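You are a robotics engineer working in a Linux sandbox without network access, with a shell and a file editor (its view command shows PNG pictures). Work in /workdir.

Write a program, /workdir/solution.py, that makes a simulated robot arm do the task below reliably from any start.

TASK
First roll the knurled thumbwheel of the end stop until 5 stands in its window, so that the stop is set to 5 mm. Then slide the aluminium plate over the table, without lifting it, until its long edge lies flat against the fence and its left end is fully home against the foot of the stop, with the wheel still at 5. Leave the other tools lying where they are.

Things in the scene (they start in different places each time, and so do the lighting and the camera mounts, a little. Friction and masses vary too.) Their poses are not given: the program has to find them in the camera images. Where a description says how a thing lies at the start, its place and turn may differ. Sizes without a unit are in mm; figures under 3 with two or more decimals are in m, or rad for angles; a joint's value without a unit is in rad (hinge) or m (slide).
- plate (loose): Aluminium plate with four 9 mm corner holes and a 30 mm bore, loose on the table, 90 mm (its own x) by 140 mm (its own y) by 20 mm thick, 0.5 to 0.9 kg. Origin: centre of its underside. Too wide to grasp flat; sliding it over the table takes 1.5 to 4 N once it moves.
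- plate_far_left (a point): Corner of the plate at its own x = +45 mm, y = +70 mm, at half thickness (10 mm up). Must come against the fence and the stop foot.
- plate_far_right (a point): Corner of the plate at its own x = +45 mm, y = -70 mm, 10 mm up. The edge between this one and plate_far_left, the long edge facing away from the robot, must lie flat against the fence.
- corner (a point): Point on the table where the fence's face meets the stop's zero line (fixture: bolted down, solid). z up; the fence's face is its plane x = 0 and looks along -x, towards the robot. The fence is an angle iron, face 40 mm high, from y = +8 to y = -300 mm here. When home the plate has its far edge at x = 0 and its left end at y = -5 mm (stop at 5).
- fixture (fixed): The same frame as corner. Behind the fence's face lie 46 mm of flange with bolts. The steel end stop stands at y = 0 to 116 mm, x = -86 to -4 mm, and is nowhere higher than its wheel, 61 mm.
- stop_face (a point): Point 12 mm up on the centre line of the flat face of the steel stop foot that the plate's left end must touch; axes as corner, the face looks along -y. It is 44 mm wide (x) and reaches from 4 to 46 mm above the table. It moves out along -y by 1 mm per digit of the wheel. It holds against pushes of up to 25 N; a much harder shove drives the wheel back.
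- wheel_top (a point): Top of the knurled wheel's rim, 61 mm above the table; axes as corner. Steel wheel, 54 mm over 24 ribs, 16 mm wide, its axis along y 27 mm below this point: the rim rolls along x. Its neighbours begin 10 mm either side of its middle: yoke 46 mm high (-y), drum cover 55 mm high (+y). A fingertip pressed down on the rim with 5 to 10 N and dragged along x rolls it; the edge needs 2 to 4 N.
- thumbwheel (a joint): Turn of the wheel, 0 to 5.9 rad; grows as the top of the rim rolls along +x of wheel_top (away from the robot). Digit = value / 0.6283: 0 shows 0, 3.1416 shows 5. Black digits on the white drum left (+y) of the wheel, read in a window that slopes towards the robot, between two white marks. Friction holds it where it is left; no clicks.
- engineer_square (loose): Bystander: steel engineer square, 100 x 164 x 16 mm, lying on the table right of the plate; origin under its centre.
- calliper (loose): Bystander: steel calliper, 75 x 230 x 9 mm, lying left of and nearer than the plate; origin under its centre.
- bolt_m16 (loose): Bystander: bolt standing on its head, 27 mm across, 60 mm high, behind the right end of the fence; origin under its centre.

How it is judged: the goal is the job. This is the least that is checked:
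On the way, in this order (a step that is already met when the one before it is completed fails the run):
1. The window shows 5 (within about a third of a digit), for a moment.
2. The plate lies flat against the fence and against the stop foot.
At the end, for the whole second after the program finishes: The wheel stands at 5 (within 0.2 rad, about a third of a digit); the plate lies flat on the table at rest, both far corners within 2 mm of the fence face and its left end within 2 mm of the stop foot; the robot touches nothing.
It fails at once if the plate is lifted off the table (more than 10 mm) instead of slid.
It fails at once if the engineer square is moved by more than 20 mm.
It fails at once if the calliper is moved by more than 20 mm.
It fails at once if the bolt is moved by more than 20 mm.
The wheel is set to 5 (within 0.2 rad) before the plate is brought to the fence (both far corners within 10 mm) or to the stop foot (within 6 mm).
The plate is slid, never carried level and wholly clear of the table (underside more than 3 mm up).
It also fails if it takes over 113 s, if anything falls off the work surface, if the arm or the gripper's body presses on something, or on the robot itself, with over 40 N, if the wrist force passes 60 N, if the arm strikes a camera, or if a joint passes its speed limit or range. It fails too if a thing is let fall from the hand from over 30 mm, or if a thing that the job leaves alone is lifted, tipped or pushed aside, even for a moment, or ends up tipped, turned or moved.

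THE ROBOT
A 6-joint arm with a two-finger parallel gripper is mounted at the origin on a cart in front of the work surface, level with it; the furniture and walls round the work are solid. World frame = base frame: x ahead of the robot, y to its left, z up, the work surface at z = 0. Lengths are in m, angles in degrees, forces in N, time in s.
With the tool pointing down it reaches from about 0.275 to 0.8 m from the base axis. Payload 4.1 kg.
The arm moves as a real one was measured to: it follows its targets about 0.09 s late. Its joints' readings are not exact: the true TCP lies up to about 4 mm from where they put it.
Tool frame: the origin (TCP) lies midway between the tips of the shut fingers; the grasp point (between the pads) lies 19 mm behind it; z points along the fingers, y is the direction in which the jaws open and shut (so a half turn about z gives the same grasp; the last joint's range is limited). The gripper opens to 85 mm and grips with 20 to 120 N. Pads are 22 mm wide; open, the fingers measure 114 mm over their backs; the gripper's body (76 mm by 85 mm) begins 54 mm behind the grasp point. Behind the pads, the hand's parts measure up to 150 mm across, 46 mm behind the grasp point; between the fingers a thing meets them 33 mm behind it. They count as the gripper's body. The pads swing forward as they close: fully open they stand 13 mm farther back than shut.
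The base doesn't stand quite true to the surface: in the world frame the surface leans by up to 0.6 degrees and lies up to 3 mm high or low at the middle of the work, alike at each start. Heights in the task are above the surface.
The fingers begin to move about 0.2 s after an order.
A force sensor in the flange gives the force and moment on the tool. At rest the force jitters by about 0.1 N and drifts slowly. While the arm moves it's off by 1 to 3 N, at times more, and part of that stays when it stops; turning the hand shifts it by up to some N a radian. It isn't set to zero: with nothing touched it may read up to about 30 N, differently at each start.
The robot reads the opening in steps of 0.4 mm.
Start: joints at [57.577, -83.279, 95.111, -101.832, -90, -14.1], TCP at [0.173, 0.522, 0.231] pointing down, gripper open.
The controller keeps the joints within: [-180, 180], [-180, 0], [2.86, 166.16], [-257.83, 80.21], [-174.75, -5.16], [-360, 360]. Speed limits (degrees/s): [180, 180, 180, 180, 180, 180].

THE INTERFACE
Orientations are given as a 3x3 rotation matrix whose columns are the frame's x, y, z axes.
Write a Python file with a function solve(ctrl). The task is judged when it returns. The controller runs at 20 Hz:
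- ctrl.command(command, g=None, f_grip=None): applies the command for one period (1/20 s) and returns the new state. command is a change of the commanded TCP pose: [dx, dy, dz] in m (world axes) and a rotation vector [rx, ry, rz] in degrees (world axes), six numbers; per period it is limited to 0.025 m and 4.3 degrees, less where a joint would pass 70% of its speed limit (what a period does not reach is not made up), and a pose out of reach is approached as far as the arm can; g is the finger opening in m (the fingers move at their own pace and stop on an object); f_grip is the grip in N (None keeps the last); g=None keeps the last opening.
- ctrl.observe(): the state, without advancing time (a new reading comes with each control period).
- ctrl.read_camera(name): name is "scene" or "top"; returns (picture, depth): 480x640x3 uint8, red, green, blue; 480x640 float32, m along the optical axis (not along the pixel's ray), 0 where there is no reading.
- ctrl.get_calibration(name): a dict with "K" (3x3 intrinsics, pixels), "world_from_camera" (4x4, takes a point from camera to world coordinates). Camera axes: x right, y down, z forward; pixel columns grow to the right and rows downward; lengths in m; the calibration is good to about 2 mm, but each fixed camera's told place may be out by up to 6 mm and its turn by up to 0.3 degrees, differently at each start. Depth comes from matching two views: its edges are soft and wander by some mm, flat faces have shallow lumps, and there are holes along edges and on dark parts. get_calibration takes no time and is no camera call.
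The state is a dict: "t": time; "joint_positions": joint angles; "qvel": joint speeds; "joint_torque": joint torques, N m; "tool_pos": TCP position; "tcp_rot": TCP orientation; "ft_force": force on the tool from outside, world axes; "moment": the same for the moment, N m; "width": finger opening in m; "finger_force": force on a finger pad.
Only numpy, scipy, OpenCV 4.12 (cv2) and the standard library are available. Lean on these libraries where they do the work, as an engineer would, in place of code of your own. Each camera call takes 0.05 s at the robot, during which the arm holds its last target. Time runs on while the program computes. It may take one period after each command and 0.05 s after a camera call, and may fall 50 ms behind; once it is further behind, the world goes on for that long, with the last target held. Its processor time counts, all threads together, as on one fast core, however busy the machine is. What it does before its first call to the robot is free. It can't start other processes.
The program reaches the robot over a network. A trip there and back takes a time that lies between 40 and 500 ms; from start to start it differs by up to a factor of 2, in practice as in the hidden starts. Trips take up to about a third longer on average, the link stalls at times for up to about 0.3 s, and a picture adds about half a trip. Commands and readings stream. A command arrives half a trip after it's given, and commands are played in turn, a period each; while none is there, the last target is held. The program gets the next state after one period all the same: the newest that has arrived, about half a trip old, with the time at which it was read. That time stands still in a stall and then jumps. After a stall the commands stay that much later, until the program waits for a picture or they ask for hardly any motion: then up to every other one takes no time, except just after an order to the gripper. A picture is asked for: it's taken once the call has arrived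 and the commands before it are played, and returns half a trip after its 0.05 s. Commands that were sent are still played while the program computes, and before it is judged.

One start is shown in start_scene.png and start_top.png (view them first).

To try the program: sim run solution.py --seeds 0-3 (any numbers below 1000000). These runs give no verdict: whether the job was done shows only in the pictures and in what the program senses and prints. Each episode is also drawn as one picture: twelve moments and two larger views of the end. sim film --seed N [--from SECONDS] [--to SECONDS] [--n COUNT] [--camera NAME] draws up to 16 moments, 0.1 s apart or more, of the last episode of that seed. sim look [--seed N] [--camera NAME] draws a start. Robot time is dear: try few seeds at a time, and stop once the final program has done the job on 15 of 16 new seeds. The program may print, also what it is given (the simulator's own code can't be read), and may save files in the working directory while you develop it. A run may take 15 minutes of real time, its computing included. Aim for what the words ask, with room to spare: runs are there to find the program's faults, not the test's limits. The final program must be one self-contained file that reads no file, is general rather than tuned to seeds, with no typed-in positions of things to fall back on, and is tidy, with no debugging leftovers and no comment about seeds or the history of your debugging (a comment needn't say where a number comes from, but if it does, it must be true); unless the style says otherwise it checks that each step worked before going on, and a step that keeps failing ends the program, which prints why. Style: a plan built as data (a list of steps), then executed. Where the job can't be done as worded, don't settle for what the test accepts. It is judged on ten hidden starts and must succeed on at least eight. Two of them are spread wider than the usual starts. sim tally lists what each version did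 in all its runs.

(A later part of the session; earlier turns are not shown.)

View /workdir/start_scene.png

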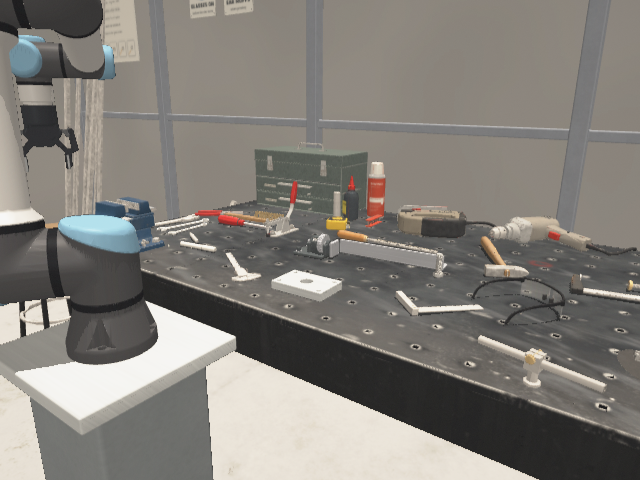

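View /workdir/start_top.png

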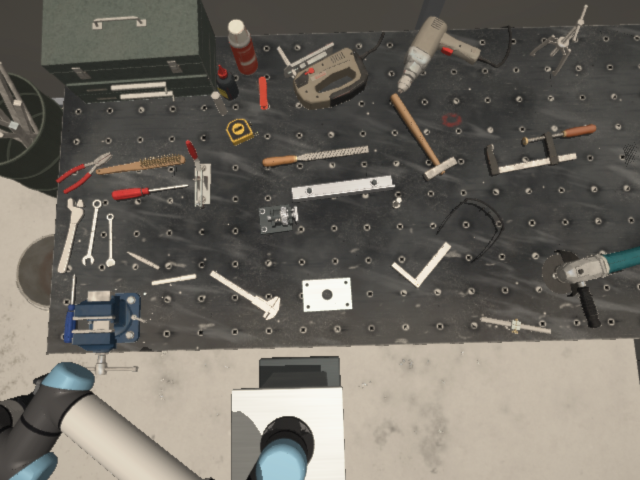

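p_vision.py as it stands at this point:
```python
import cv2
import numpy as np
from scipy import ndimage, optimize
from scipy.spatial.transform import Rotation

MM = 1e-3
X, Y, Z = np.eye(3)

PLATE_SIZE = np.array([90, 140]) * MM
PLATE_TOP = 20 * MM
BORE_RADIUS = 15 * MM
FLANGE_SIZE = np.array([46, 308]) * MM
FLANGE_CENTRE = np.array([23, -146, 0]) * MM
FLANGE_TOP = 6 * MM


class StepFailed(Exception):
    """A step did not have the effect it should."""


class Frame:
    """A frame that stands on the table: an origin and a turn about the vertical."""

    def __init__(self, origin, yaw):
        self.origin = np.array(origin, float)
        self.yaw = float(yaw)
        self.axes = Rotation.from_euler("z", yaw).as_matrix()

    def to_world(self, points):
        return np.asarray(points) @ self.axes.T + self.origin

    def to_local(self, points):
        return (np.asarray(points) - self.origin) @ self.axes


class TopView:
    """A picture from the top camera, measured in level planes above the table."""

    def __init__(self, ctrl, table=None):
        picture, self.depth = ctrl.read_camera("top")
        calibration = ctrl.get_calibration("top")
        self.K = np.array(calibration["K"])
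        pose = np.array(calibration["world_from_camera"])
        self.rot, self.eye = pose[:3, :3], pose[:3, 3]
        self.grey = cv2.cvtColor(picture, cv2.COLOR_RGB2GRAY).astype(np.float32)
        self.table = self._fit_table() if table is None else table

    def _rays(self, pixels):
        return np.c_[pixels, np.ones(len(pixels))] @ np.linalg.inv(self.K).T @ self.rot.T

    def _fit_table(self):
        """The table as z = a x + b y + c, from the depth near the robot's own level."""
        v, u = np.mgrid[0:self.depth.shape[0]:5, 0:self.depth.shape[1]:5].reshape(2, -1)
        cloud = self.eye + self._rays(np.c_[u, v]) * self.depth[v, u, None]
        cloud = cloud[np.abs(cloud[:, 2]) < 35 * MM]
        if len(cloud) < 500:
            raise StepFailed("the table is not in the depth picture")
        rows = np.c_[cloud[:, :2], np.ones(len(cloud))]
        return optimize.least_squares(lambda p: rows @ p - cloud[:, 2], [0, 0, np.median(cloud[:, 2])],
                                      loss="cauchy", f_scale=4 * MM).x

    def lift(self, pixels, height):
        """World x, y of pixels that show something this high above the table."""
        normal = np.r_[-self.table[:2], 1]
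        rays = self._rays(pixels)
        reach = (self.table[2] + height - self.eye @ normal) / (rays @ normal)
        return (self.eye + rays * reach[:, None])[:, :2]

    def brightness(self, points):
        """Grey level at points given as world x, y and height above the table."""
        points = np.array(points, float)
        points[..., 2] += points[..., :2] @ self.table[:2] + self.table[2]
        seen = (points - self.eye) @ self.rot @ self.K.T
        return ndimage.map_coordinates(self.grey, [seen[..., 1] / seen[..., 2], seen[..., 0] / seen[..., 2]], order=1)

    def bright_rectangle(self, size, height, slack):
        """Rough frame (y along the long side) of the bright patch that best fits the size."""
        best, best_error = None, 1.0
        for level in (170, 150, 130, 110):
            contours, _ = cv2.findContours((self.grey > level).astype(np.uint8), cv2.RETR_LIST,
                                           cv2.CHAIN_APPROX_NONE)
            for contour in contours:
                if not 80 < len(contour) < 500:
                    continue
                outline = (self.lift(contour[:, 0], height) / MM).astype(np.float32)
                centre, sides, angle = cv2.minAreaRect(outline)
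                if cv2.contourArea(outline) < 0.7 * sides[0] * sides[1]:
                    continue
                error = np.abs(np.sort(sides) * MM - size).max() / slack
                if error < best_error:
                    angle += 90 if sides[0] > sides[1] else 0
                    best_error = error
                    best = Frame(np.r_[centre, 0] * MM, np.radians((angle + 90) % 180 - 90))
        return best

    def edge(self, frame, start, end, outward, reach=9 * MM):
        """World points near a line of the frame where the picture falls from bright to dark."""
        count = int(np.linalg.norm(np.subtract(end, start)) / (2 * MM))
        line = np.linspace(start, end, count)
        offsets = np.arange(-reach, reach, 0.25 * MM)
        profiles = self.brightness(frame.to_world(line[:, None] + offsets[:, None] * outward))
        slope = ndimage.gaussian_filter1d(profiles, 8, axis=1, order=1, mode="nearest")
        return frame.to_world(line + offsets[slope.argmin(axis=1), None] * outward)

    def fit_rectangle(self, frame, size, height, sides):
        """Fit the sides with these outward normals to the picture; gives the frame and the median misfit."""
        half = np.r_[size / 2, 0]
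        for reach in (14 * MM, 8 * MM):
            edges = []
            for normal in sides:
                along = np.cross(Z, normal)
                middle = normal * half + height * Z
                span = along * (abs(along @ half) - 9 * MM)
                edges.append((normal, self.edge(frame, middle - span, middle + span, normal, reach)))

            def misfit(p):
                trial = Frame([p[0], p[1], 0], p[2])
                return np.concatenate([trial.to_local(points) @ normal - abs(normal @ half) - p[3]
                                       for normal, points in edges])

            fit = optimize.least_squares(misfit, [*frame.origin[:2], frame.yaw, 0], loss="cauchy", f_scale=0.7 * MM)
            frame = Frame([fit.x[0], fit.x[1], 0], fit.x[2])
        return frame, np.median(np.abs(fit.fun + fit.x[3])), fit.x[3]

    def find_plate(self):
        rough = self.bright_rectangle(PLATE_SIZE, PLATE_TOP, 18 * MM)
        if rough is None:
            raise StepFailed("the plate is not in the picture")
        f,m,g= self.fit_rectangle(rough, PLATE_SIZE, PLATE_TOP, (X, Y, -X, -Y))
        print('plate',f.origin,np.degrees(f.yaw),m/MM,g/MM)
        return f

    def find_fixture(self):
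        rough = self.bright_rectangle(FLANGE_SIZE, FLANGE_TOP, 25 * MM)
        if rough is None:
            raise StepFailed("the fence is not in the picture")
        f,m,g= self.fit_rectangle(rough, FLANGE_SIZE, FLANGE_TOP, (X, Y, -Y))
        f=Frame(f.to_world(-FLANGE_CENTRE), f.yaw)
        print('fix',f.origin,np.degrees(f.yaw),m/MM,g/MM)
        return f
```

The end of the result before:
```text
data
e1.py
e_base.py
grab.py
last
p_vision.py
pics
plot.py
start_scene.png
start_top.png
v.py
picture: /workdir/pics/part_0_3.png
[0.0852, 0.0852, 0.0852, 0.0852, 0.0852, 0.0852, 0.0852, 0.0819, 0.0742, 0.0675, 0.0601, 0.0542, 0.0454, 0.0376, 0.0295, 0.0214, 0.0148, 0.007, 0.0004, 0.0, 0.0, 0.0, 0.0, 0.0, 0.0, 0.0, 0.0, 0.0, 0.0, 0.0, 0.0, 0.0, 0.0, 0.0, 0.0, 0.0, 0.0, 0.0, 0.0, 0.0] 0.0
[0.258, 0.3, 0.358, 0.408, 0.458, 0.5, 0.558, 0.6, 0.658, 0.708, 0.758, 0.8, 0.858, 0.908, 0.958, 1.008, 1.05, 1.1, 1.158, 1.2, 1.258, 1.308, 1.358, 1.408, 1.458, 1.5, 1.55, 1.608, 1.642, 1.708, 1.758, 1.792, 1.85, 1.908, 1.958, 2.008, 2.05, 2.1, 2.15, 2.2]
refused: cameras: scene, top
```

```bash
cd /workdir; cat >> e_base.py <<'E'
    def touch(s,d,dist,lead=1.8e-3,th=4,tag=''):
        s.tag=''; s.wait(.45); f0=s.F(2); p0=s.p; k=len(s.log)
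        while (s.p-p0)@d<dist:
            s.step(s.p+d*np.clip(lead-(s.p-s.s['tool_pos'])@d,0,.008*DT))
            if -(s.F(1)-f0)@d>th: break
        s.wait(.3)
        f=np.array([-(l[4]-f0)@d for l in s.log[k:]]); p=np.array([l[3] for l in s.log[k:]]); m=f>3
        if not m.any(): print(tag,'none'); return p[-1]
        r=np.median(p[m]-np.outer(f[m],d)*.04e-3,0)
        s.info=(s.F(2)-f0).round(1)
        s.move(s.p-d*((s.p-r)@d+2e-3)); return r
E
cat p_vision.py e_base.py - > e2.py <<'E'
def solve(ctrl):
    v=TopView(ctrl); pl=v.find_plate(); fx=v.find_fixture(); a=A(ctrl)
    W=lambda *p: fx.to_world(np.array(p)*MM); L=lambda p:(fx.to_local(p)/MM).round(2)
    ex,ey=fx.axes.T[:2]
    def T(d,tag,**k):
        r=L(a.touch(d,k.pop('dist',.035),tag=tag,**k)); print(tag,r,a.info,'t',a.s['t']); return r
    a.step(g=0,f=120)
    a.move(W(-45,40,150),fx.yaw); a.move(W(-45,40,69))
    zt=T(-Z,'top',lead=1.5e-3)[2]
    a.move(W(-45,8,zt+3));a.move(W(-45,8,zt-7))
    ys=T(ey,'side7')[1]
    for h in (4,10):
        a.move(W(-45,ys-3,zt-h)); T(ey,'side%d'%h)
    a.move(W(-45,ys-45,zt-7));a.move(W(-45,ys-45,zt-22))
    yf=T(ey,'foot7')[1]
    for h in (2,4,10,15):
        a.move(W(-45,yf-4,zt-15-h)); T(ey,'foot%d'%h)
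    a.move(W(-25,yf-12,zt-28)); xf=T(ex,'fence',lead=1.3e-3)[0]+11
    a.move(W(-40,yf-12,zt+4))
    def stroke(x0,x1,tag):
        a.move(W(xf-45+x0,ys+19,zt+3)); a.tag=tag;a.wait(.3); a.move(W(xf-45+x0,ys+19,zt-.9),a=.2);a.move(W(xf-45+x1,ys+19,zt-.9),v=.03);a.move(W(xf-45+x1,ys+19,zt+3));a.wait(.4); a.tag=''
    def foot(y):
        a.move(W(-45,y,zt+3));a.move(W(-45,y,zt-22)); r=T(ey,'foot')[1]; a.move(W(-45,r-2,zt+3)); return r
    for i in range(3): stroke(9,-9,'back%d'%i)
    yf=foot(yf-2)
    stroke(9,-9,'back3')
    yf=foot(yf-2)
    for i in range(3): stroke(-9,9,'fw%d'%i)
    yf=foot(yf-6)
    stroke(-16,16,'long')
    yf=foot(yf-4)
    off=ex*xf*MM+ey*(ys+10-32)*MM; print('off',off)
    a.move(pl.origin+off+Z*.06);a.move(pl.origin+off+Z*(zt-61+24)*MM); T(-Z,'bore closed',dist=.014,lead=1.3e-3)
    a.move(pl.origin+off+Z*.04); a.step(g=.05)
    c=pl.origin+off-pl.axes[:,0]*.029
    a.move(c+Z*.04,pl.yaw+np.pi/2);a.move(c+Z*(zt-61+23)*MM); T(-Z,'bore single',dist=.017,lead=1.3e-3)
    a.move(a.p+.05*Z)
    pickle.dump((a.log,fx.origin,fx.yaw),open('data/log.pkl','wb'))
E
echo e2 > last; sim run e2.py --seeds 2; python3 plot.py data/log.pkl
```

View /workdir/pics/a.png

```text
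seed 2: ran (82.58 s, 0.06 s of it while the program computed)
  peaks (forces smoothed over 0.04 s; joint_speed as a share of its limit): {'wrist_N': 25.81, 'joint_speed': 0.4}
  printed:
    plate [ 0.51134093 -0.07905459  0.        ] -28.383785153307162 0.2614419832920496 0.31699157234222797
    fix [0.6330141  0.05259282 0.        ] -7.082002219444069 0.5051628475553834 -0.6359711681231603
    top [-44.8   40.01  60.48] [-3.8 -0.8 13.4] t 7.5333
    side7 [-44.76  17.56  53.72] [ -2.6 -10.8   3.7] t 11.925
    side4 [-44.96  18.36  56.46] [ -2.7 -11.1   1. ] t 14.2333
    side10 [-43.57  15.69  52.36] [ -1.3 -12.5   1. ] t 15.7833
    foot7 [-44.97 -17.81  38.45] [ -3.  -11.2   0.1] t 20.0833
    foot2 [-44.98 -12.81  43.46] [ -2.6 -11.3   1.7] t 23.5333
    foot4 [-44.98 -12.91  41.46] [ -2.7 -11.1   0.1] t 27.0583
    foot10 [-44.99 -19.07  35.45] [ -1.9 -10.7  -0.1] t 29.125
    foot15 [-44.98 -19.93  30.48] [-2.4 -7.6  0.4] t 31.0833
    fence [-16.49 -29.81  32.4 ] [-15.    0.3   9.3] t 35.3083
    foot [-44.98 -16.38  38.45] [ -2.4 -10.9   0.3] t 46.8667
    foot [-44.97 -16.37  38.46] [ -2.6 -10.5  -0.3] t 52.825
    foot [-44.98 -19.63  38.45] [ -2.3 -10.7  -0.1] t 64.0333
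    foot [-44.97 -21.18  38.46] [ -2.1 -10.4   0.1] t 70.7667
    off [-0.00599552 -0.00372927  0.        ]
    bore closed [-109.83 -150.14   19.7 ] [-9.   3.4 22.6] t 75.1083
    bore single [-136.75 -139.64   16.3 ] [-8.6  2.8 20.4] t 80.4833
seed 2 drawn, picture: /workdir/pics/film_6_2.png
1 run
```

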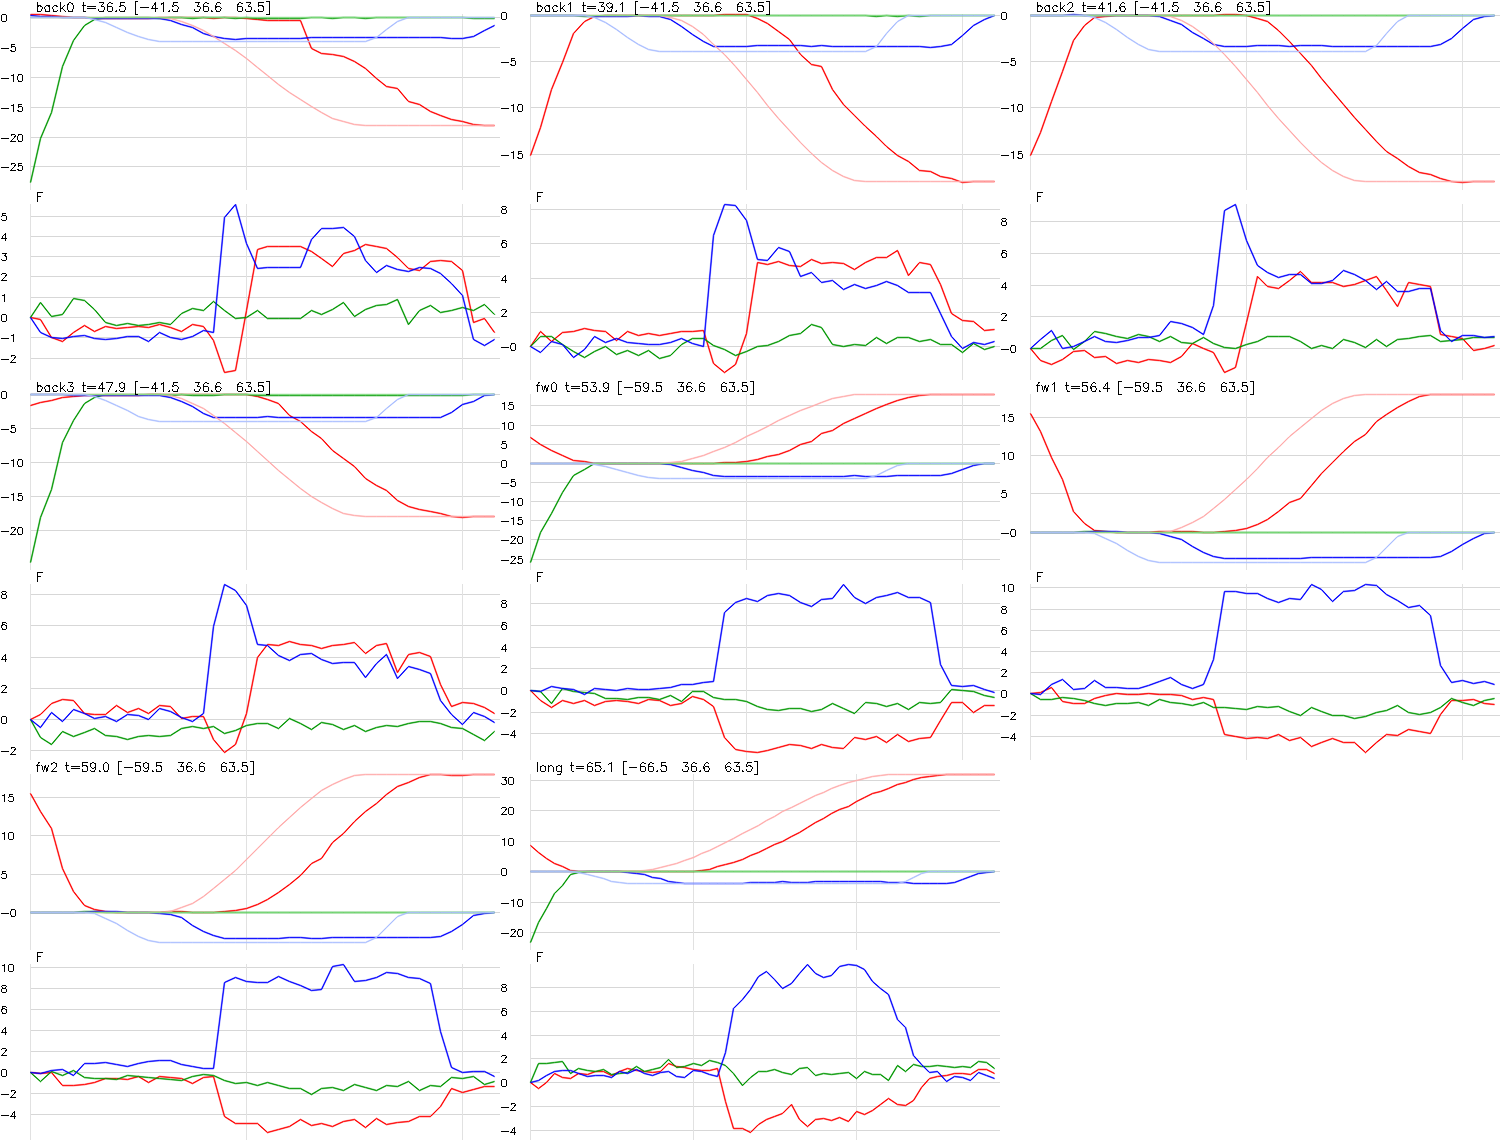

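```bash
cd /workdir; cat > solution.py <<'E'
"""Set the end stop to 5 mm with its thumbwheel, then slide the plate home against fence and stop.

The window is only a few pixels wide in either camera, so the setting is gauged by touch: the foot
moves 1 mm per digit, and its distance from the side of the wheel tells which digit is showing.
The plate is pushed by its edges with two fingertips, along arcs on which it stays against both.

Places are in the corner frame of the fixture unless they are called world. Angles are in radians.
"""
from collections import namedtuple

import cv2
import numpy as np
from scipy import ndimage, optimize
from scipy.spatial.transform import Rotation

MM = 1e-3
X, Y, Z = np.eye(3)
PERIOD = 0.05
LAST_START = 108.0                                  # no step is begun later than this

# The fixture. Boxes are (x from, x to, y from, y to).
FLANGE_SIZE = np.array([46, 308]) * MM
FLANGE_CENTRE = np.array([23, -146, 0]) * MM
FLANGE_TOP = 6 * MM
FENCE_TOP = 40 * MM
FOOT_TOP = 46 * MM
FENCE_BOX = np.array([0, 46, -300, 8]) * MM
STOP_BOX = np.array([-86, -4, 0, 116]) * MM
FOOT_BOX = np.array([-67, -23, -5, 8]) * MM
WHEEL_SIDE = 30.0 * MM                              # from the foot's face at digit 0 to the wheel's side
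WHEEL_TOP = np.array([-45 * MM, WHEEL_SIDE + 8 * MM, 61 * MM])
RIM_PER_DIGIT = 27 * MM * 0.6283
FOOT_PER_DIGIT = 1 * MM
HIGHEST_DIGIT = 5.9 / 0.6283
WANTED_DIGIT = 5

# The plate.
PLATE_SIZE = np.array([90, 140]) * MM
PLATE_TOP = 20 * MM
HOME = np.array([-PLATE_SIZE[0] / 2, -PLATE_SIZE[1] / 2 - WANTED_DIGIT * FOOT_PER_DIGIT, 0])

# The hand.
PAD_HALF_WIDTH = 11 * MM
PAD_THICKNESS = 7.5 * MM
FINGER_THICKNESS = 14.5 * MM
KNUCKLE_SIZE = np.array([40, 150]) * MM
GAUGE_OVERLAP = 3.5 * MM                            # only the very tip of a finger has a flat back
PUSH_HEIGHT = 8 * MM
TRAVEL_HEIGHT = 80 * MM
STANDOFF = 7 * MM

# A side of the plate: the direction of a push on it, its distance from the centre, the opening to use.
Side = namedtuple("Side", "heading depth opening")
NEAR = Side(0.0, PLATE_SIZE[0] / 2, 70 * MM)
FAR = Side(np.pi, PLATE_SIZE[0] / 2, 70 * MM)
RIGHT = Side(np.pi / 2, PLATE_SIZE[1] / 2, 36 * MM)
LEFT = Side(-np.pi / 2, PLATE_SIZE[1] / 2, 36 * MM)
SIDES = (NEAR, RIGHT, LEFT, FAR)


class StepFailed(Exception):
    """A step did not have the effect it should."""


def wrap_half_turn(angle):
    return (angle + np.pi / 2) % np.pi - np.pi / 2


class Frame:
    """An upright frame: an origin in the world and a turn about the vertical."""

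    def __init__(self, origin, yaw):
        self.origin = np.array(origin, float)
        self.yaw = float(yaw)
        self.axes = Rotation.from_euler("z", yaw).as_matrix()

    def to_world(self, points):
        return np.asarray(points) @ self.axes.T + self.origin

    def to_local(self, points):
        return (np.asarray(points) - self.origin) @ self.axes


# ---------------------------------------------------------------- seeing

class TopView:
    """A picture from the top camera, measured in planes at known heights above the table."""

    def __init__(self, ctrl, table=None):
        picture, self.depth = ctrl.read_camera("top")
        calibration = ctrl.get_calibration("top")
        self.K = np.array(calibration["K"])
        pose = np.array(calibration["world_from_camera"])
        self.rot, self.eye = pose[:3, :3], pose[:3, 3]
        self.grey = cv2.cvtColor(picture, cv2.COLOR_RGB2GRAY).astype(np.float32)
        self.table = self._fit_table() if table is None else table

    def _rays(self, pixels):
        return np.c_[pixels, np.ones(len(pixels))] @ np.linalg.inv(self.K).T @ self.rot.T

    def _cloud(self, stride):
        v, u = np.mgrid[0:self.depth.shape[0]:stride, 0:self.depth.shape[1]:stride].reshape(2, -1)
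        depth = self.depth[v, u]
        return (self.eye + self._rays(np.c_[u, v]) * depth[:, None])[depth > 0]

    def _fit_table(self):
        """The table as world z = a x + b y + c, from the points about level with the robot's base."""
        cloud = self._cloud(5)
        cloud = cloud[np.abs(cloud[:, 2]) < 35 * MM]
        if len(cloud) < 500:
            raise StepFailed("the table is not in the depth picture")
        rows = np.c_[cloud[:, :2], np.ones(len(cloud))]
        return optimize.least_squares(lambda p: rows @ p - cloud[:, 2], [0, 0, np.median(cloud[:, 2])],
                                      loss="cauchy", f_scale=4 * MM).x

    def _lift(self, pixels, height):
        """World x, y of pixels that show something this high above the table."""
        normal = np.r_[-self.table[:2], 1]
        rays = self._rays(pixels)
        reach = (self.table[2] + height - self.eye @ normal) / (rays @ normal)
        return (self.eye + rays * reach[:, None])[:, :2]

    def _brightness(self, points):
        """Grey level at points given as world x, y and height above the table."""
        points = np.array(points, float)
        points[..., 2] += points[..., :2] @ self.table[:2] + self.table[2]
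        seen = (points - self.eye) @ self.rot @ self.K.T
        return ndimage.map_coordinates(self.grey, [seen[..., 1] / seen[..., 2], seen[..., 0] / seen[..., 2]], order=1)

    def _bright_rectangle(self, name, size, height, slack):
        """Rough frame (y along the long side) of the bright patch that comes nearest to this size."""
        best, best_error = None, slack
        for level in range(210, 90, -20):
            contours, _ = cv2.findContours((self.grey > level).astype(np.uint8), cv2.RETR_LIST, cv2.CHAIN_APPROX_NONE)
            for contour in contours:
                if not 80 < len(contour) < 500 or cv2.contourArea(contour, oriented=True) > 0:
                    continue
                outline = (self._lift(contour[:, 0], height) / MM).astype(np.float32)
                centre, sides, angle = cv2.minAreaRect(outline)
                error = np.abs(np.sort(sides) * MM - size).max()
                if error < best_error and cv2.contourArea(outline) > 0.7 * sides[0] * sides[1]:
                    yaw = wrap_half_turn(np.radians(angle + 90 * (sides[0] > sides[1])))
                    best, best_error = Frame(np.r_[centre, 0] * MM, yaw), error
        if best is None:
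            raise StepFailed(f"the {name} is not in the picture")
        return best

    def _edge(self, frame, start, end, outward, reach):
        """World points near a line of the frame at which the picture falls from bright to dark."""
        line = np.linspace(start, end, int(np.linalg.norm(end - start) / (2 * MM)))
        offsets = np.arange(-reach, reach, 0.25 * MM)
        profiles = self._brightness(frame.to_world(line[:, None] + offsets[:, None] * outward))
        slope = ndimage.gaussian_filter1d(profiles, 8, axis=1, order=1, mode="nearest")
        return frame.to_world(line + offsets[slope.argmin(axis=1), None] * outward)

    def _find_rectangle(self, name, size, height, normals):
        """Frame of a bright rectangle, fitted to its edges with these outward normals."""
        frame = self._bright_rectangle(name, size, height, 22 * MM)
        half = np.r_[size / 2, 0]

        def misfit(p, edges):
            trial = Frame([p[0], p[1], 0], p[2])
            return np.concatenate([trial.to_local(points) @ normal - abs(normal @ half) - p[3]
                                   for normal, points in edges])

        for reach in (14 * MM, 8 * MM):
            edges = []
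            for normal in normals:
                along = np.cross(Z, normal)
                middle, span = normal * half + height * Z, along * (abs(along @ half) - 9 * MM)
                edges.append((normal, self._edge(frame, middle - span, middle + span, normal, reach)))
            fit = optimize.least_squares(misfit, [*frame.origin[:2], frame.yaw, 0], args=(edges,),
                                         loss="soft_l1", f_scale=0.5 * MM)
            frame = Frame([fit.x[0], fit.x[1], 0], fit.x[2])
        if np.median(np.abs(fit.fun + fit.x[3])) > 3 * MM:
            raise StepFailed(f"the edges of the {name} do not fit its size")
        return frame

    def find_plate(self):
        return self._find_rectangle("plate", PLATE_SIZE, PLATE_TOP, (X, Y, -X, -Y))

    def find_corner(self):
        flange = self._find_rectangle("fence", FLANGE_SIZE, FLANGE_TOP, (X, Y, -Y))
        return Frame(flange.to_world(-FLANGE_CENTRE), flange.yaw)

    def find_clutter(self, plate):
        """World points on whatever is tall, or bright and longer than the rim of a hole in the table."""
        metal = np.median(self._brightness(plate.to_world(np.insert(grid(0.8 * PLATE_SIZE), 2, PLATE_TOP, axis=1))))
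        table = np.median(self._brightness(plate.to_world(np.insert(grid(3 * PLATE_SIZE), 2, 0, axis=1))))
        _, labels, stats, _ = cv2.connectedComponentsWithStats((self.grey > (metal + table) / 2).astype(np.uint8))
        large = stats[:, [cv2.CC_STAT_WIDTH, cv2.CC_STAT_HEIGHT]].max(axis=1) * self.eye[2] / self.K[0, 0] > 40 * MM
        bright = self._lift(np.argwhere(large[labels] & (labels > 0))[:, ::-1], PUSH_HEIGHT)
        cloud = self._cloud(2)
        tall = cloud[cloud[:, 2] - cloud[:, :2] @ self.table[:2] - self.table[2] > 15 * MM, :2]
        return np.insert(np.r_[bright, tall], 2, 0, axis=1)


# ---------------------------------------------------------------- planning the pushes
# A pose is (x, y, yaw). An arc is a constant twist (forward, leftward, turn) in the plate's own axes.

def grid(size, pitch=5 * MM):
    """Points that cover a rectangle about the origin, its outline included."""
    axes = [np.linspace(-s / 2, s / 2, int(np.ceil(s / pitch)) + 1) for s in size]
    return np.stack(np.meshgrid(*axes), -1).reshape(-1, 2)


def turned(vectors, angle):
    x, y = vectors[..., 0], vectors[..., 1]
    return np.stack([x * np.cos(angle) - y * np.sin(angle), x * np.sin(angle) + y * np.cos(angle)], -1)


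def placed(points, poses):
    """Points of the plate's own frame at each of the poses."""
    return turned(points, poses[..., 2:]) + poses[..., None, :2]


def box_distance(points, box):
    return np.linalg.norm(points - np.clip(points, box[[0, 2]], box[[1, 3]]), axis=-1)


def after_arc(pose, arc):
    chord = turned(arc[..., :2], pose[..., 2] + arc[..., 2] / 2) * np.sinc(arc[..., 2:] / (2 * np.pi))
    return np.concatenate([pose[..., :2] + chord, pose[..., 2:] + arc[..., 2:]], -1)


def arc_between(start, end):
    change = end - start
    run = turned(change[..., :2], -start[..., 2] - change[..., 2] / 2) / np.sinc(change[..., 2:] / (2 * np.pi))
    return np.concatenate([run, change[..., 2:]], -1)


def arc_length(arcs):
    return np.linalg.norm(arcs[..., :2], axis=-1) + np.abs(arcs[..., 2]) * PLATE_SIZE[0] / 2


def strain(arcs, side):
    """How hard arcs are to push from a side. Over 1, the plate may slip on the fingers or leave one."""
    supports = PLATE_SIZE / 2 * np.array([[1, 1], [1, -1], [-1, 1], [-1, -1]])
    swirl = turned(supports, np.pi / 2)
    sliding = arcs[:, None, :2] + arcs[:, None, 2:] * swirl
    sliding /= np.linalg.norm(sliding, axis=-1, keepdims=True) + 1e-12
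    ahead, across = turned(sliding.sum(axis=1), -side.heading).T
    moment = (sliding * swirl).sum(axis=(1, 2)) + side.depth * across
    need = np.maximum(np.abs(across) / 0.5, np.abs(moment) / (side.opening / 2 + PAD_THICKNESS))
    return np.where(ahead > 1e-6, need / np.maximum(ahead, 1e-6), np.inf)


class PushPlanner:
    """Finds pushes that bring the plate square in front of the fence without touching anything else."""

    CELL = 2 * MM
    REACH = 0.7
    NEW_GRIP_COST = 250 * MM

    def __init__(self, clutter, plate):
        on_plate = box_distance(turned(clutter - plate[:2], -plate[2]), np.outer(PLATE_SIZE, [-0.5, 0.5]).ravel())
        others = clutter[(on_plate > 10 * MM) & (self._fixture_distance(clutter) > 14 * MM)]
        bins = np.arange(-self.REACH, self.REACH, self.CELL)
        taken = np.histogram2d(others[:, 0], others[:, 1], [bins, bins])[0]
        self.free = cv2.distanceTransform((taken == 0).astype(np.uint8), cv2.DIST_L2, 5) * self.CELL
        inside = grid(PLATE_SIZE)
        self.outline = inside[np.isclose(np.abs(inside), PLATE_SIZE / 2).any(axis=1)]

    @staticmethod
    def _stop_distance(points):
        return np.minimum(box_distance(points, STOP_BOX), box_distance(points, FOOT_BOX))

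    def _fixture_distance(self, points):
        return np.minimum(self._stop_distance(points), box_distance(points, FENCE_BOX))

    def _clutter_distance(self, points):
        cells = np.clip(((points + self.REACH) / self.CELL).astype(int), 0, len(self.free) - 1)
        return self.free[cells[..., 0], cells[..., 1]]

    def _room(self, points):
        """Least distances to the other tools, the stop and the fence."""
        return np.array([self._clutter_distance(points).min(), self._stop_distance(points).min(),
                         box_distance(points, FENCE_BOX).min()])

    def is_clear(self, pose, side, arc, margin):
        """Whether plate and hand keep their distance all through a push."""
        poses = after_arc(pose, np.linspace(0, arc, 2 + int(arc_length(arc) / (10 * MM))))
        wanted = np.minimum([margin, margin, 5 * MM], 0.8 * self._room(placed(self.outline, pose)))
        if (self._room(placed(self.outline, poses)) < wanted).any():
            return False
        behind = side.depth + PAD_HALF_WIDTH + STANDOFF / 2
        fingers = grid([2 * PAD_HALF_WIDTH + STANDOFF, side.opening + 2 * FINGER_THICKNESS], 8 * MM)
        fingers, knuckles = (placed(turned(part - [behind, 0], side.heading), poses)
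                             for part in (fingers, grid(KNUCKLE_SIZE, 20 * MM)))
        return self._room(fingers).min() > 0.7 * margin and self._stop_distance(knuckles).min() > 0

    @staticmethod
    def _lead_ins(count):
        """An even spread of arcs that can be pushed, with the index of the side for each."""
        rng = np.random.default_rng(0)
        arcs, sides = [], []
        for index, side in enumerate(SIDES):
            length = rng.uniform(np.sqrt(10 * MM), np.sqrt(250 * MM), 10 * count) ** 2
            heading = side.heading + rng.uniform(-0.6, 0.6, len(length))
            some = length[:, None] * np.c_[np.cos(heading), np.sin(heading), rng.uniform(-16, 16, len(length))]
            some = some[(strain(some, side) < 1) & (np.abs(some[:, 2]) < 1.4)][:count]
            arcs.append(some)
            sides.append(np.full(len(some), index))
        return np.concatenate(arcs), np.concatenate(sides)

    def _routes(self, start, lead_ins, count):
        """Routes of so many lead-in arcs and a last arc pushed from the near side, the cheapest first."""
        choice, choice_sides = self._lead_ins(count)
        picks = np.indices([len(choice)] * lead_ins).reshape(lead_ins, len(choice) ** lead_ins).T
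        poses = np.tile(start, (len(picks), 1))
        for column in picks.T:
            poses = after_arc(poses, choice[column])
        gaps = np.array([(fence, stop, 0) for fence in (7, 18) for stop in range(20, 125, 8)]) * MM
        last = arc_between(poses[:, None], HOME - gaps).reshape(-1, 3)
        usable = np.flatnonzero(strain(last, NEAR) < 1)
        route, goal = np.divmod(usable, len(gaps))
        arcs = np.concatenate([choice[picks[route]], last[usable, None]], axis=1)
        sides = np.c_[choice_sides[picks[route]], np.full(len(route), SIDES.index(NEAR))]
        strains = np.choose(sides.ravel(), [strain(arcs.reshape(-1, 3), side) for side in SIDES]).reshape(sides.shape)
        cost = ((arc_length(arcs) * (1 + 2 * strains ** 2)).sum(axis=1) + gaps[goal].sum(axis=1)
                + self.NEW_GRIP_COST * (np.diff(sides) != 0).sum(axis=1))
        order = np.argsort(cost)
        order = order[np.sort(np.unique(route[order] * len(gaps) + goal[order] // 4, return_index=True)[1])]
        return [list(zip((SIDES[i] for i in sides[k]), arcs[k])) for k in order[:1000]]

    def _is_open(self, pose, route, margin):
        for side, arc in route:
            if not self.is_clear(pose, side, arc, margin):
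                return False
            pose = after_arc(pose, arc)
        return True

    def plan(self, start):
        """A list of (side, arc)."""
        for lead_ins, count in ((1, 300), (2, 25)):
            routes = self._routes(start, lead_ins, count)
            for margin in (14 * MM, 8 * MM):
                for route in routes:
                    if self._is_open(start, route, margin):
                        return route
        raise StepFailed("there is no way to push the plate that keeps clear of the other things")


# ---------------------------------------------------------------- moving

class Arm:
    """The downward-pointing hand, moved in a frame. Its yaw is the heading of the pads' width."""

    GIVE = 0.04 * MM                                # per newton: bending that the joints do not read

    def __init__(self, ctrl):
        self.ctrl = ctrl
        self.state = ctrl.observe()
        self.frame = Frame(np.zeros(3), 0)
        self.world_start = np.array(self.state["tool_pos"])
        self.world_target = self.world_start
        self.world_yaw = np.arctan2(self.state["tcp_rot"][1][0], self.state["tcp_rot"][0][0])

    @property
    def target(self):
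        return self.frame.to_local(self.world_target)

    @property
    def yaw(self):
        return self.world_yaw - self.frame.yaw

    @property
    def position(self):
        return self.frame.to_local(self.state["tool_pos"])

    @property
    def force(self):
        return np.asarray(self.state["ft_force"]) @ self.frame.axes

    def shift_frame(self, shift):
        self.frame = Frame(self.frame.to_world(shift), self.frame.yaw)

    def _send(self, place, yaw):
        place, yaw = self.frame.to_world(place), yaw + self.frame.yaw
        self.state = self.ctrl.command(np.r_[place - self.world_target, 0, 0, np.degrees(yaw - self.world_yaw)])
        self.world_target, self.world_yaw = place, yaw

    def hold(self):
        self.state = self.ctrl.command(np.zeros(6))

    def open_to(self, opening):
        self.state = self.ctrl.command(np.zeros(6), g=opening, f_grip=120)

    def wait_for(self, condition, complaint):
        for _ in range(int(2.5 / PERIOD)):
            if condition():
                return
            self.hold()
        raise StepFailed(complaint)

    def settle(self):
        self.wait_for(lambda: np.linalg.norm(self.position - self.target) < 0.15 * MM, "the arm does not arrive")

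    def follow(self, path, duration, force_limit=np.inf):
        """Ease along path(0..1), which gives a place and a yaw."""
        rest = self.force
        for u in np.linspace(0, 1, 2 + int(duration / PERIOD))[1:]:
            self._send(*path(u * u * (3 - 2 * u)))
            if np.linalg.norm(self.force - rest) > force_limit:
                raise StepFailed("the hand met more resistance than it should")

    def move(self, place, yaw=None, speed=0.42, force_limit=np.inf):
        start, start_yaw = self.target, self.yaw
        turn = 0 if yaw is None else wrap_half_turn(yaw - start_yaw)
        if abs(self.world_yaw + turn) > np.pi and abs(turn) > 0.1:
            turn -= np.sign(self.world_yaw) * np.pi
        distance = np.linalg.norm(place - start)
        duration = max(1.5 * distance / speed, np.sqrt(6 * distance), 1.5 * abs(turn) / np.radians(70))
        self.follow(lambda u: (start + u * (place - start), start_yaw + u * turn), duration, force_limit)

    def rise(self, height):
        self.move(np.r_[self.target[:2], max(height, self.target[2])])

    def hop(self, place, yaw, height):
        """Go up to a height, across, and down to a place."""
        self.rise(height)
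        self.move(np.r_[place[:2], height], yaw)
        self.move(place)

    def park(self):
        """Go back to where the hand started, out of the top camera's view of the work."""
        self.rise(1.5 * TRAVEL_HEIGHT)
        self.move(self.frame.to_local(self.world_start))

    def touch(self, direction, reach, threshold=4.0):
        """Creep on until something resists, back off, and give the place at which the TCP met it.

        The target never leads the newest reading by much, which bounds the force however late that is.
        """
        lead = np.linalg.norm(direction * [1.2, 1.8, 1.3]) * MM
        self.settle()
        rest = []
        for _ in range(3):
            self.hold()
            rest.append(self.force)
        rest, start, contacts = np.mean(rest, axis=0), self.target, {}
        for _ in range(int((3 + reach / MM) / PERIOD)):
            load = (rest - self.force) @ direction
            if load > threshold:
                contacts[self.state["t"]] = self.position - direction * load * self.GIVE
                self.hold()
            elif (self.target - start) @ direction < reach:
                advance = np.clip(lead - (self.target - self.position) @ direction, 0, lead / 5)
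                self._send(self.target + direction * advance, self.yaw)
            else:
                break
            if len(contacts) >= 7:
                contact = np.median(list(contacts.values()), axis=0)
                self.move(self.target + direction * ((contact - self.target) @ direction - 3 * MM))
                return contact
        self.move(self.target - direction * 3 * MM)
        raise StepFailed("the fingers met nothing where they should have")


# ---------------------------------------------------------------- the job

class Job:
    """The steps, and what they have found out so far."""

    def __init__(self, ctrl):
        self.ctrl = ctrl
        self.arm = Arm(ctrl)
        self.table = self.seen_corner = self.plate = self.planner = self.digit = None

    def survey(self):
        view = TopView(self.ctrl)
        self.table, self.seen_corner = view.table, view.find_corner()
        self.arm.frame = self.seen_corner
        clutter = view.find_clutter(self._locate_plate(view))
        self.planner = PushPlanner(self.seen_corner.to_local(clutter)[:, :2], self.plate)

    def _locate_plate(self, view):
        plate = view.find_plate()
        self.plate = np.r_[self.seen_corner.to_local(plate.origin)[:2],
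                           wrap_half_turn(plate.yaw - self.seen_corner.yaw)]
        return plate

    def _look_at_plate(self):
        self.arm.park()
        self._locate_plate(TopView(self.ctrl, self.table))

    def feel_wheel(self):
        """Correct the height and the y of the corner frame on the wheel's top and side."""
        arm = self.arm
        arm.open_to(0)
        arm.hop(WHEEL_TOP + 9 * MM * Z, 0, min(arm.target[2], 1.5 * TRAVEL_HEIGHT))
        arm.wait_for(lambda: arm.state["width"] < 0.5 * MM, "the fingers do not shut")
        arm.shift_frame((arm.touch(-Z, 22 * MM) - WHEEL_TOP) * Z)
        side = np.array([WHEEL_TOP[0], WHEEL_SIDE - PAD_THICKNESS, WHEEL_TOP[2] - GAUGE_OVERLAP])
        arm.hop(side - 15 * MM * Y, 0, WHEEL_TOP[2] + 9 * MM)
        error = (arm.touch(Y, 35 * MM) - side) @ Y
        arm.shift_frame(error * Y)
        if abs(error) > 10 * MM:
            raise StepFailed("the fingertips came down too far from the middle of the rim")

    def feel_fence(self):
        """Correct the x of the corner frame on the fence's face."""
        face = np.array([-PAD_HALF_WIDTH, HOME[1], FENCE_TOP - (PLATE_TOP - PUSH_HEIGHT)])
        self.arm.hop(face - 15 * MM * X, 0, WHEEL_TOP[2] + 5 * MM)
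        self.arm.shift_frame((self.arm.touch(X, 33 * MM) - face) * X)

    def _gauge(self, at_most=HIGHEST_DIGIT):
        """Feel how far out the foot stands, in digits."""
        zero = np.array([WHEEL_TOP[0], -PAD_THICKNESS, FOOT_TOP - GAUGE_OVERLAP])
        clear = at_most * FOOT_PER_DIGIT + 1.5 * MM
        self.arm.hop(zero - clear * Y, 0, WHEEL_TOP[2] + 4 * MM)
        self.digit = (zero - self.arm.touch(Y, clear + 4 * MM)) @ Y / FOOT_PER_DIGIT

    def _roll(self, digits, press):
        """Turn the wheel with strokes of the shut fingertips, aimed this far below the top of its rim."""
        strokes = int(np.ceil(abs(digits) * RIM_PER_DIGIT / (1.8 * PAD_HALF_WIDTH)))
        half = digits * RIM_PER_DIGIT / strokes / 2 * X
        for _ in range(strokes):
            self.arm.hop(WHEEL_TOP - half + 2 * MM * Z, 0, WHEEL_TOP[2] + 4 * MM)
            self.arm.move(WHEEL_TOP - half - press * Z, speed=0.015)
            self.arm.move(WHEEL_TOP + half - press * Z, speed=0.035)
            self.arm.hold()
            self.arm.rise(WHEEL_TOP[2] + 4 * MM)

    def set_wheel(self):
        self._gauge()
        firmer = 0
        for _ in range(5):
            before, missing = self.digit, WANTED_DIGIT - self.digit
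            if abs(missing) < 0.1:
                return
            # Dragging towards the robot lifts the hand, so that way needs a deeper aim for the same force.
            self._roll(missing, (0.9 if missing > 0 else 1.6) * MM + firmer)
            self._gauge(max(before, WANTED_DIGIT) + 0.5)
            if (self.digit - before) / missing < 0.6:
                firmer = min(firmer + 0.4 * MM, 0.8 * MM)
        raise StepFailed(f"the wheel stands at {self.digit:.2f}")

    @staticmethod
    def _hand_at(pose, side, gap=0.0):
        """Place and yaw of the hand with both fingers this far from a side of the plate."""
        heading = pose[2] + side.heading
        swung_back = 13 * MM * (side.opening / (85 * MM)) ** 2.5
        place = pose[:2] - turned(X, heading) * (side.depth + PAD_HALF_WIDTH + gap)
        return np.r_[place, PUSH_HEIGHT - swung_back], heading

    def _stand_behind(self, side):
        arm = self.arm
        place, heading = self._hand_at(self.plate, side, STANDOFF)
        arm.rise(TRAVEL_HEIGHT)
        arm.open_to(side.opening)
        arm.hop(place + PLATE_TOP * Z, heading, min(arm.target[2], 1.5 * TRAVEL_HEIGHT))
        arm.wait_for(lambda: abs(arm.state["width"] - side.opening) < 3 * MM, "the fingers do not open")
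        arm.move(place, speed=0.05)
        arm.settle()

    def _push(self, side, arc):
        start = self.plate
        place, heading = self._hand_at(start, side)
        self.arm.move(place, speed=0.03, force_limit=20)
        half_turns = self.arm.yaw - heading

        def path(u):
            place, heading = self._hand_at(after_arc(start, u * arc), side)
            return place, heading + half_turns

        self.arm.follow(path, 0.3 + arc_length(arc) / 0.055, force_limit=20)
        self.plate = after_arc(start, arc)

    def _is_lined_up(self):
        fence_gap, stop_gap, yaw = HOME - self.plate
        return fence_gap < 35 * MM and 10 * MM < stop_gap < 140 * MM and abs(yaw) < np.radians(6)

    def line_up_plate(self):
        """Push the plate to lie square, a little short of the fence and of the stop."""
        if self._is_lined_up():
            return
        for side, pushes in itertools.groupby(self.planner.plan(self.plate), key=lambda push: push[0]):
            self._stand_behind(side)
            for _, arc in pushes:
                self._push(side, arc)
            self.arm.move(self._hand_at(self.plate, side, STANDOFF)[0])
        self._look_at_plate()
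        if not self._is_lined_up():
            raise StepFailed("the plate did not follow the fingers")

    def _seat(self, side, against):
        """Push a side along an axis of the fixture until the plate is stopped, and check where that is."""
        direction = np.r_[turned(X, side.heading), 0]
        self._stand_behind(side)
        seated = self.plate * [1, 1, 0] + direction * ((HOME - self.plate) @ direction)
        self._push(side, arc_between(self.plate, seated - 2.5 * MM * direction))
        gap = (self._hand_at(seated, side)[0] - self.arm.touch(direction, 8 * MM, threshold=8.0)) @ direction
        self.plate = seated - gap * direction
        if abs(gap) > 1.2 * MM:
            raise StepFailed(f"the plate stopped {gap / MM:.1f} mm from the {against}")

    def seat_on_fence(self):
        self._seat(NEAR, "fence")

    def seat_on_stop(self):
        self._seat(RIGHT, "stop")

    def check_wheel(self):
        self.arm.rise(WHEEL_TOP[2] + 4 * MM)
        self.arm.open_to(0)
        self.arm.wait_for(lambda: self.arm.state["width"] < 20 * MM, "the fingers do not shut")
        self._gauge(WANTED_DIGIT + 0.5)
        if abs(self.digit - WANTED_DIGIT) > 0.25:
            raise StepFailed(f"the wheel has moved to {self.digit:.2f}")

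    def check_plate(self):
        self._look_at_plate()
        if np.abs(self.plate - HOME)[:2].max() > 3 * MM or abs(self.plate[2]) > np.radians(1.2):
            raise StepFailed("the camera does not see the plate in the corner")

    def back_off(self):
        """Take the load off the fingers and lift them clear."""
        self.arm.move(self.arm.position)
        self.arm.rise(TRAVEL_HEIGHT)


Step = namedtuple("Step", "name action tries before_retry", defaults=[None])
PLAN = [
    Step("find the fence, the plate and the other tools", Job.survey, 3),
    Step("feel for the wheel", Job.feel_wheel, 3),
    Step("feel for the fence", Job.feel_fence, 2),
    Step("roll the wheel to 5", Job.set_wheel, 2),
    Step("line the plate up", Job.line_up_plate, 3, Job._look_at_plate),
    Step("push the plate to the fence", Job.seat_on_fence, 2, Job._look_at_plate),
    Step("push the plate to the stop", Job.seat_on_stop, 2, Job._look_at_plate),
    Step("press the plate flat on the fence", Job.seat_on_fence, 2, Job._look_at_plate),
    Step("check that the wheel is still at 5", Job.check_wheel, 2),
    Step("check that the plate is home", Job.check_plate, 2),
]


def run_step(job, step):
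    """Try a step; gives None if it worked, or else the reason why not."""
    reason = None
    for attempt in range(step.tries):
        if job.arm.state["t"] > LAST_START:
            job.back_off()
            return "time has run out"
        try:
            if attempt and step.before_retry:
                step.before_retry(job)
            step.action(job)
            return None
        except StepFailed as failure:
            reason = str(failure)
            print(f"{step.name}, try {attempt + 1}: {reason}")
            job.back_off()
    return reason


def solve(ctrl):
    job = Job(ctrl)
    for step in PLAN:
        reason = run_step(job, step)
        if reason:
            print(f"Stopped. Could not {step.name}: {reason}.")
            return
    print(f"Done. The stop gauges {job.digit:.2f} mm and the plate is home.")
E
sed -i 's/^from collections import namedtuple/import itertools\nfrom collections import namedtuple/' solution.py
cat > dbg.py <<'E'

import pickle
LOG=[];TAG=['']
class Spy:
    def __init__(s,c): s.c=c; s.p=np.array(c.observe()['tool_pos'])
    def __getattr__(s,n): return getattr(s.c,n)
    def command(s,c,g=None,f_grip=None):
        r=s.c.command(c,g,f_grip); s.p=s.p+c[:3]; LOG.append((TAG[0],r['t'],s.p,r['tool_pos'].copy(),r['ft_force'].copy(),r['moment'].copy(),r['width'])); return r
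_t=Arm.touch
def touch(s,d,*a,**k):
    n=len(LOG); r=_t(s,d,*a,**k); F=np.array([l[4] for l in LOG[n:]])
    print('   touch',d.round(),(r/MM).round(2),'peak %.0f t %.1f'%(np.linalg.norm(F-F[0],axis=1).max(),s.state['t'])); return r
Arm.touch=touch
E
cat solution.py dbg.py - > e3.py <<'E'
def solve(ctrl):
    j=Job(Spy(ctrl)); a=j.arm; j.survey(); j.feel_wheel(); j.feel_fence(); j._gauge(); print('start',j.digit)
    for i,d in enumerate((None,-1,5,5.5,1,-2)):
        d=-j.digit-2 if d is None else d
        TAG[0]='r%d'%i; j._roll(d,(1.8 if d<0 else 1.0)*MM); TAG[0]=''; j._gauge(min(max(j.digit,j.digit+d)+.5,10)); print('roll',d,'->',j.digit)
    for h in (3,7):
        a.hop(np.array([-15,-75,40-h])*MM,0,.06 if h==3 else .037); a.touch(X,.01)
    # tilted finger corner over the bore and over solid plate
    a.hop(np.r_[j.plate[:2],.05],0,.07)
    for i in range(10): a.state=a.ctrl.command(np.r_[0,0,0,a.frame.axes[:,1]*3])
    for dy in (0,.032):
        a.hop(np.r_[j.plate[:2]+[-.007,dy],.029],0,.04)
        try: a.touch(-Z,.012)
        except StepFailed as e: print(e)
    a.rise(.08)
    pickle.dump((LOG,a.frame.origin,a.frame.yaw),open('data/log.pkl','wb'))
E
sim run e3.py --seeds 1;python3 plot.py data/log.pkl
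```

View /workdir/pics/a.png

```text
seed 1: ran (106.64 s, 0.13 s of it while the program computed)
  peaks (forces smoothed over 0.04 s; joint_speed as a share of its limit): {'wrist_N': 47.73, 'joint_speed': 0.42}
  printed:
       touch [-0. -0. -1.] [-44.85  37.97  60.35] peak 12 t 8.3
       touch [0. 1. 0.] [-45.    13.02  57.52] peak 11 t 12.2
       touch [1. 0. 0.] [ -9.03 -75.01  27.99] peak 21 t 21.8
       touch [0. 1. 0.] [-45.01  -9.77  42.52] peak 11 t 27.1
    start 2.266314552464491
       touch [0. 1. 0.] [-45.    -7.25  42.52] peak 11 t 39.5
    roll -4.266314552464491 -> -0.25495947886437603
       touch [0. 1. 0.] [-45.01  -7.19  42.52] peak 11 t 45.1
    roll -1 -> -0.3100981613017055
       touch [0. 1. 0.] [-45.01 -12.21  42.51] peak 11 t 58.3
    roll 5 -> 4.71352098225971
       touch [0. 1. 0.] [-45.01 -16.9   42.52] peak 11 t 71.8
    roll 5.5 -> 9.402266023318276
       touch [0. 1. 0.] [-45.01 -16.91  42.52] peak 11 t 77.5
    roll 1 -> 9.408445860338302
       touch [0. 1. 0.] [-45.01 -15.03  42.52] peak 11 t 85.6
    roll -2 -> 7.530626007775891
       touch [1. 0. 0.] [-10.53 -75.    36.89] peak 15 t 90.3
       touch [1. 0. 0.] [-10.9  -75.    32.96] peak 19 t 93.8
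       touch [-0. -0. -1.] [-149.08 -226.54   24.28] peak 15 t 100.2
       touch [-0. -0. -1.] [-149.1  -194.53   24.37] peak 15 t 104.4
seed 1 drawn, picture: /workdir/pics/film_7_1.png
1 run
```

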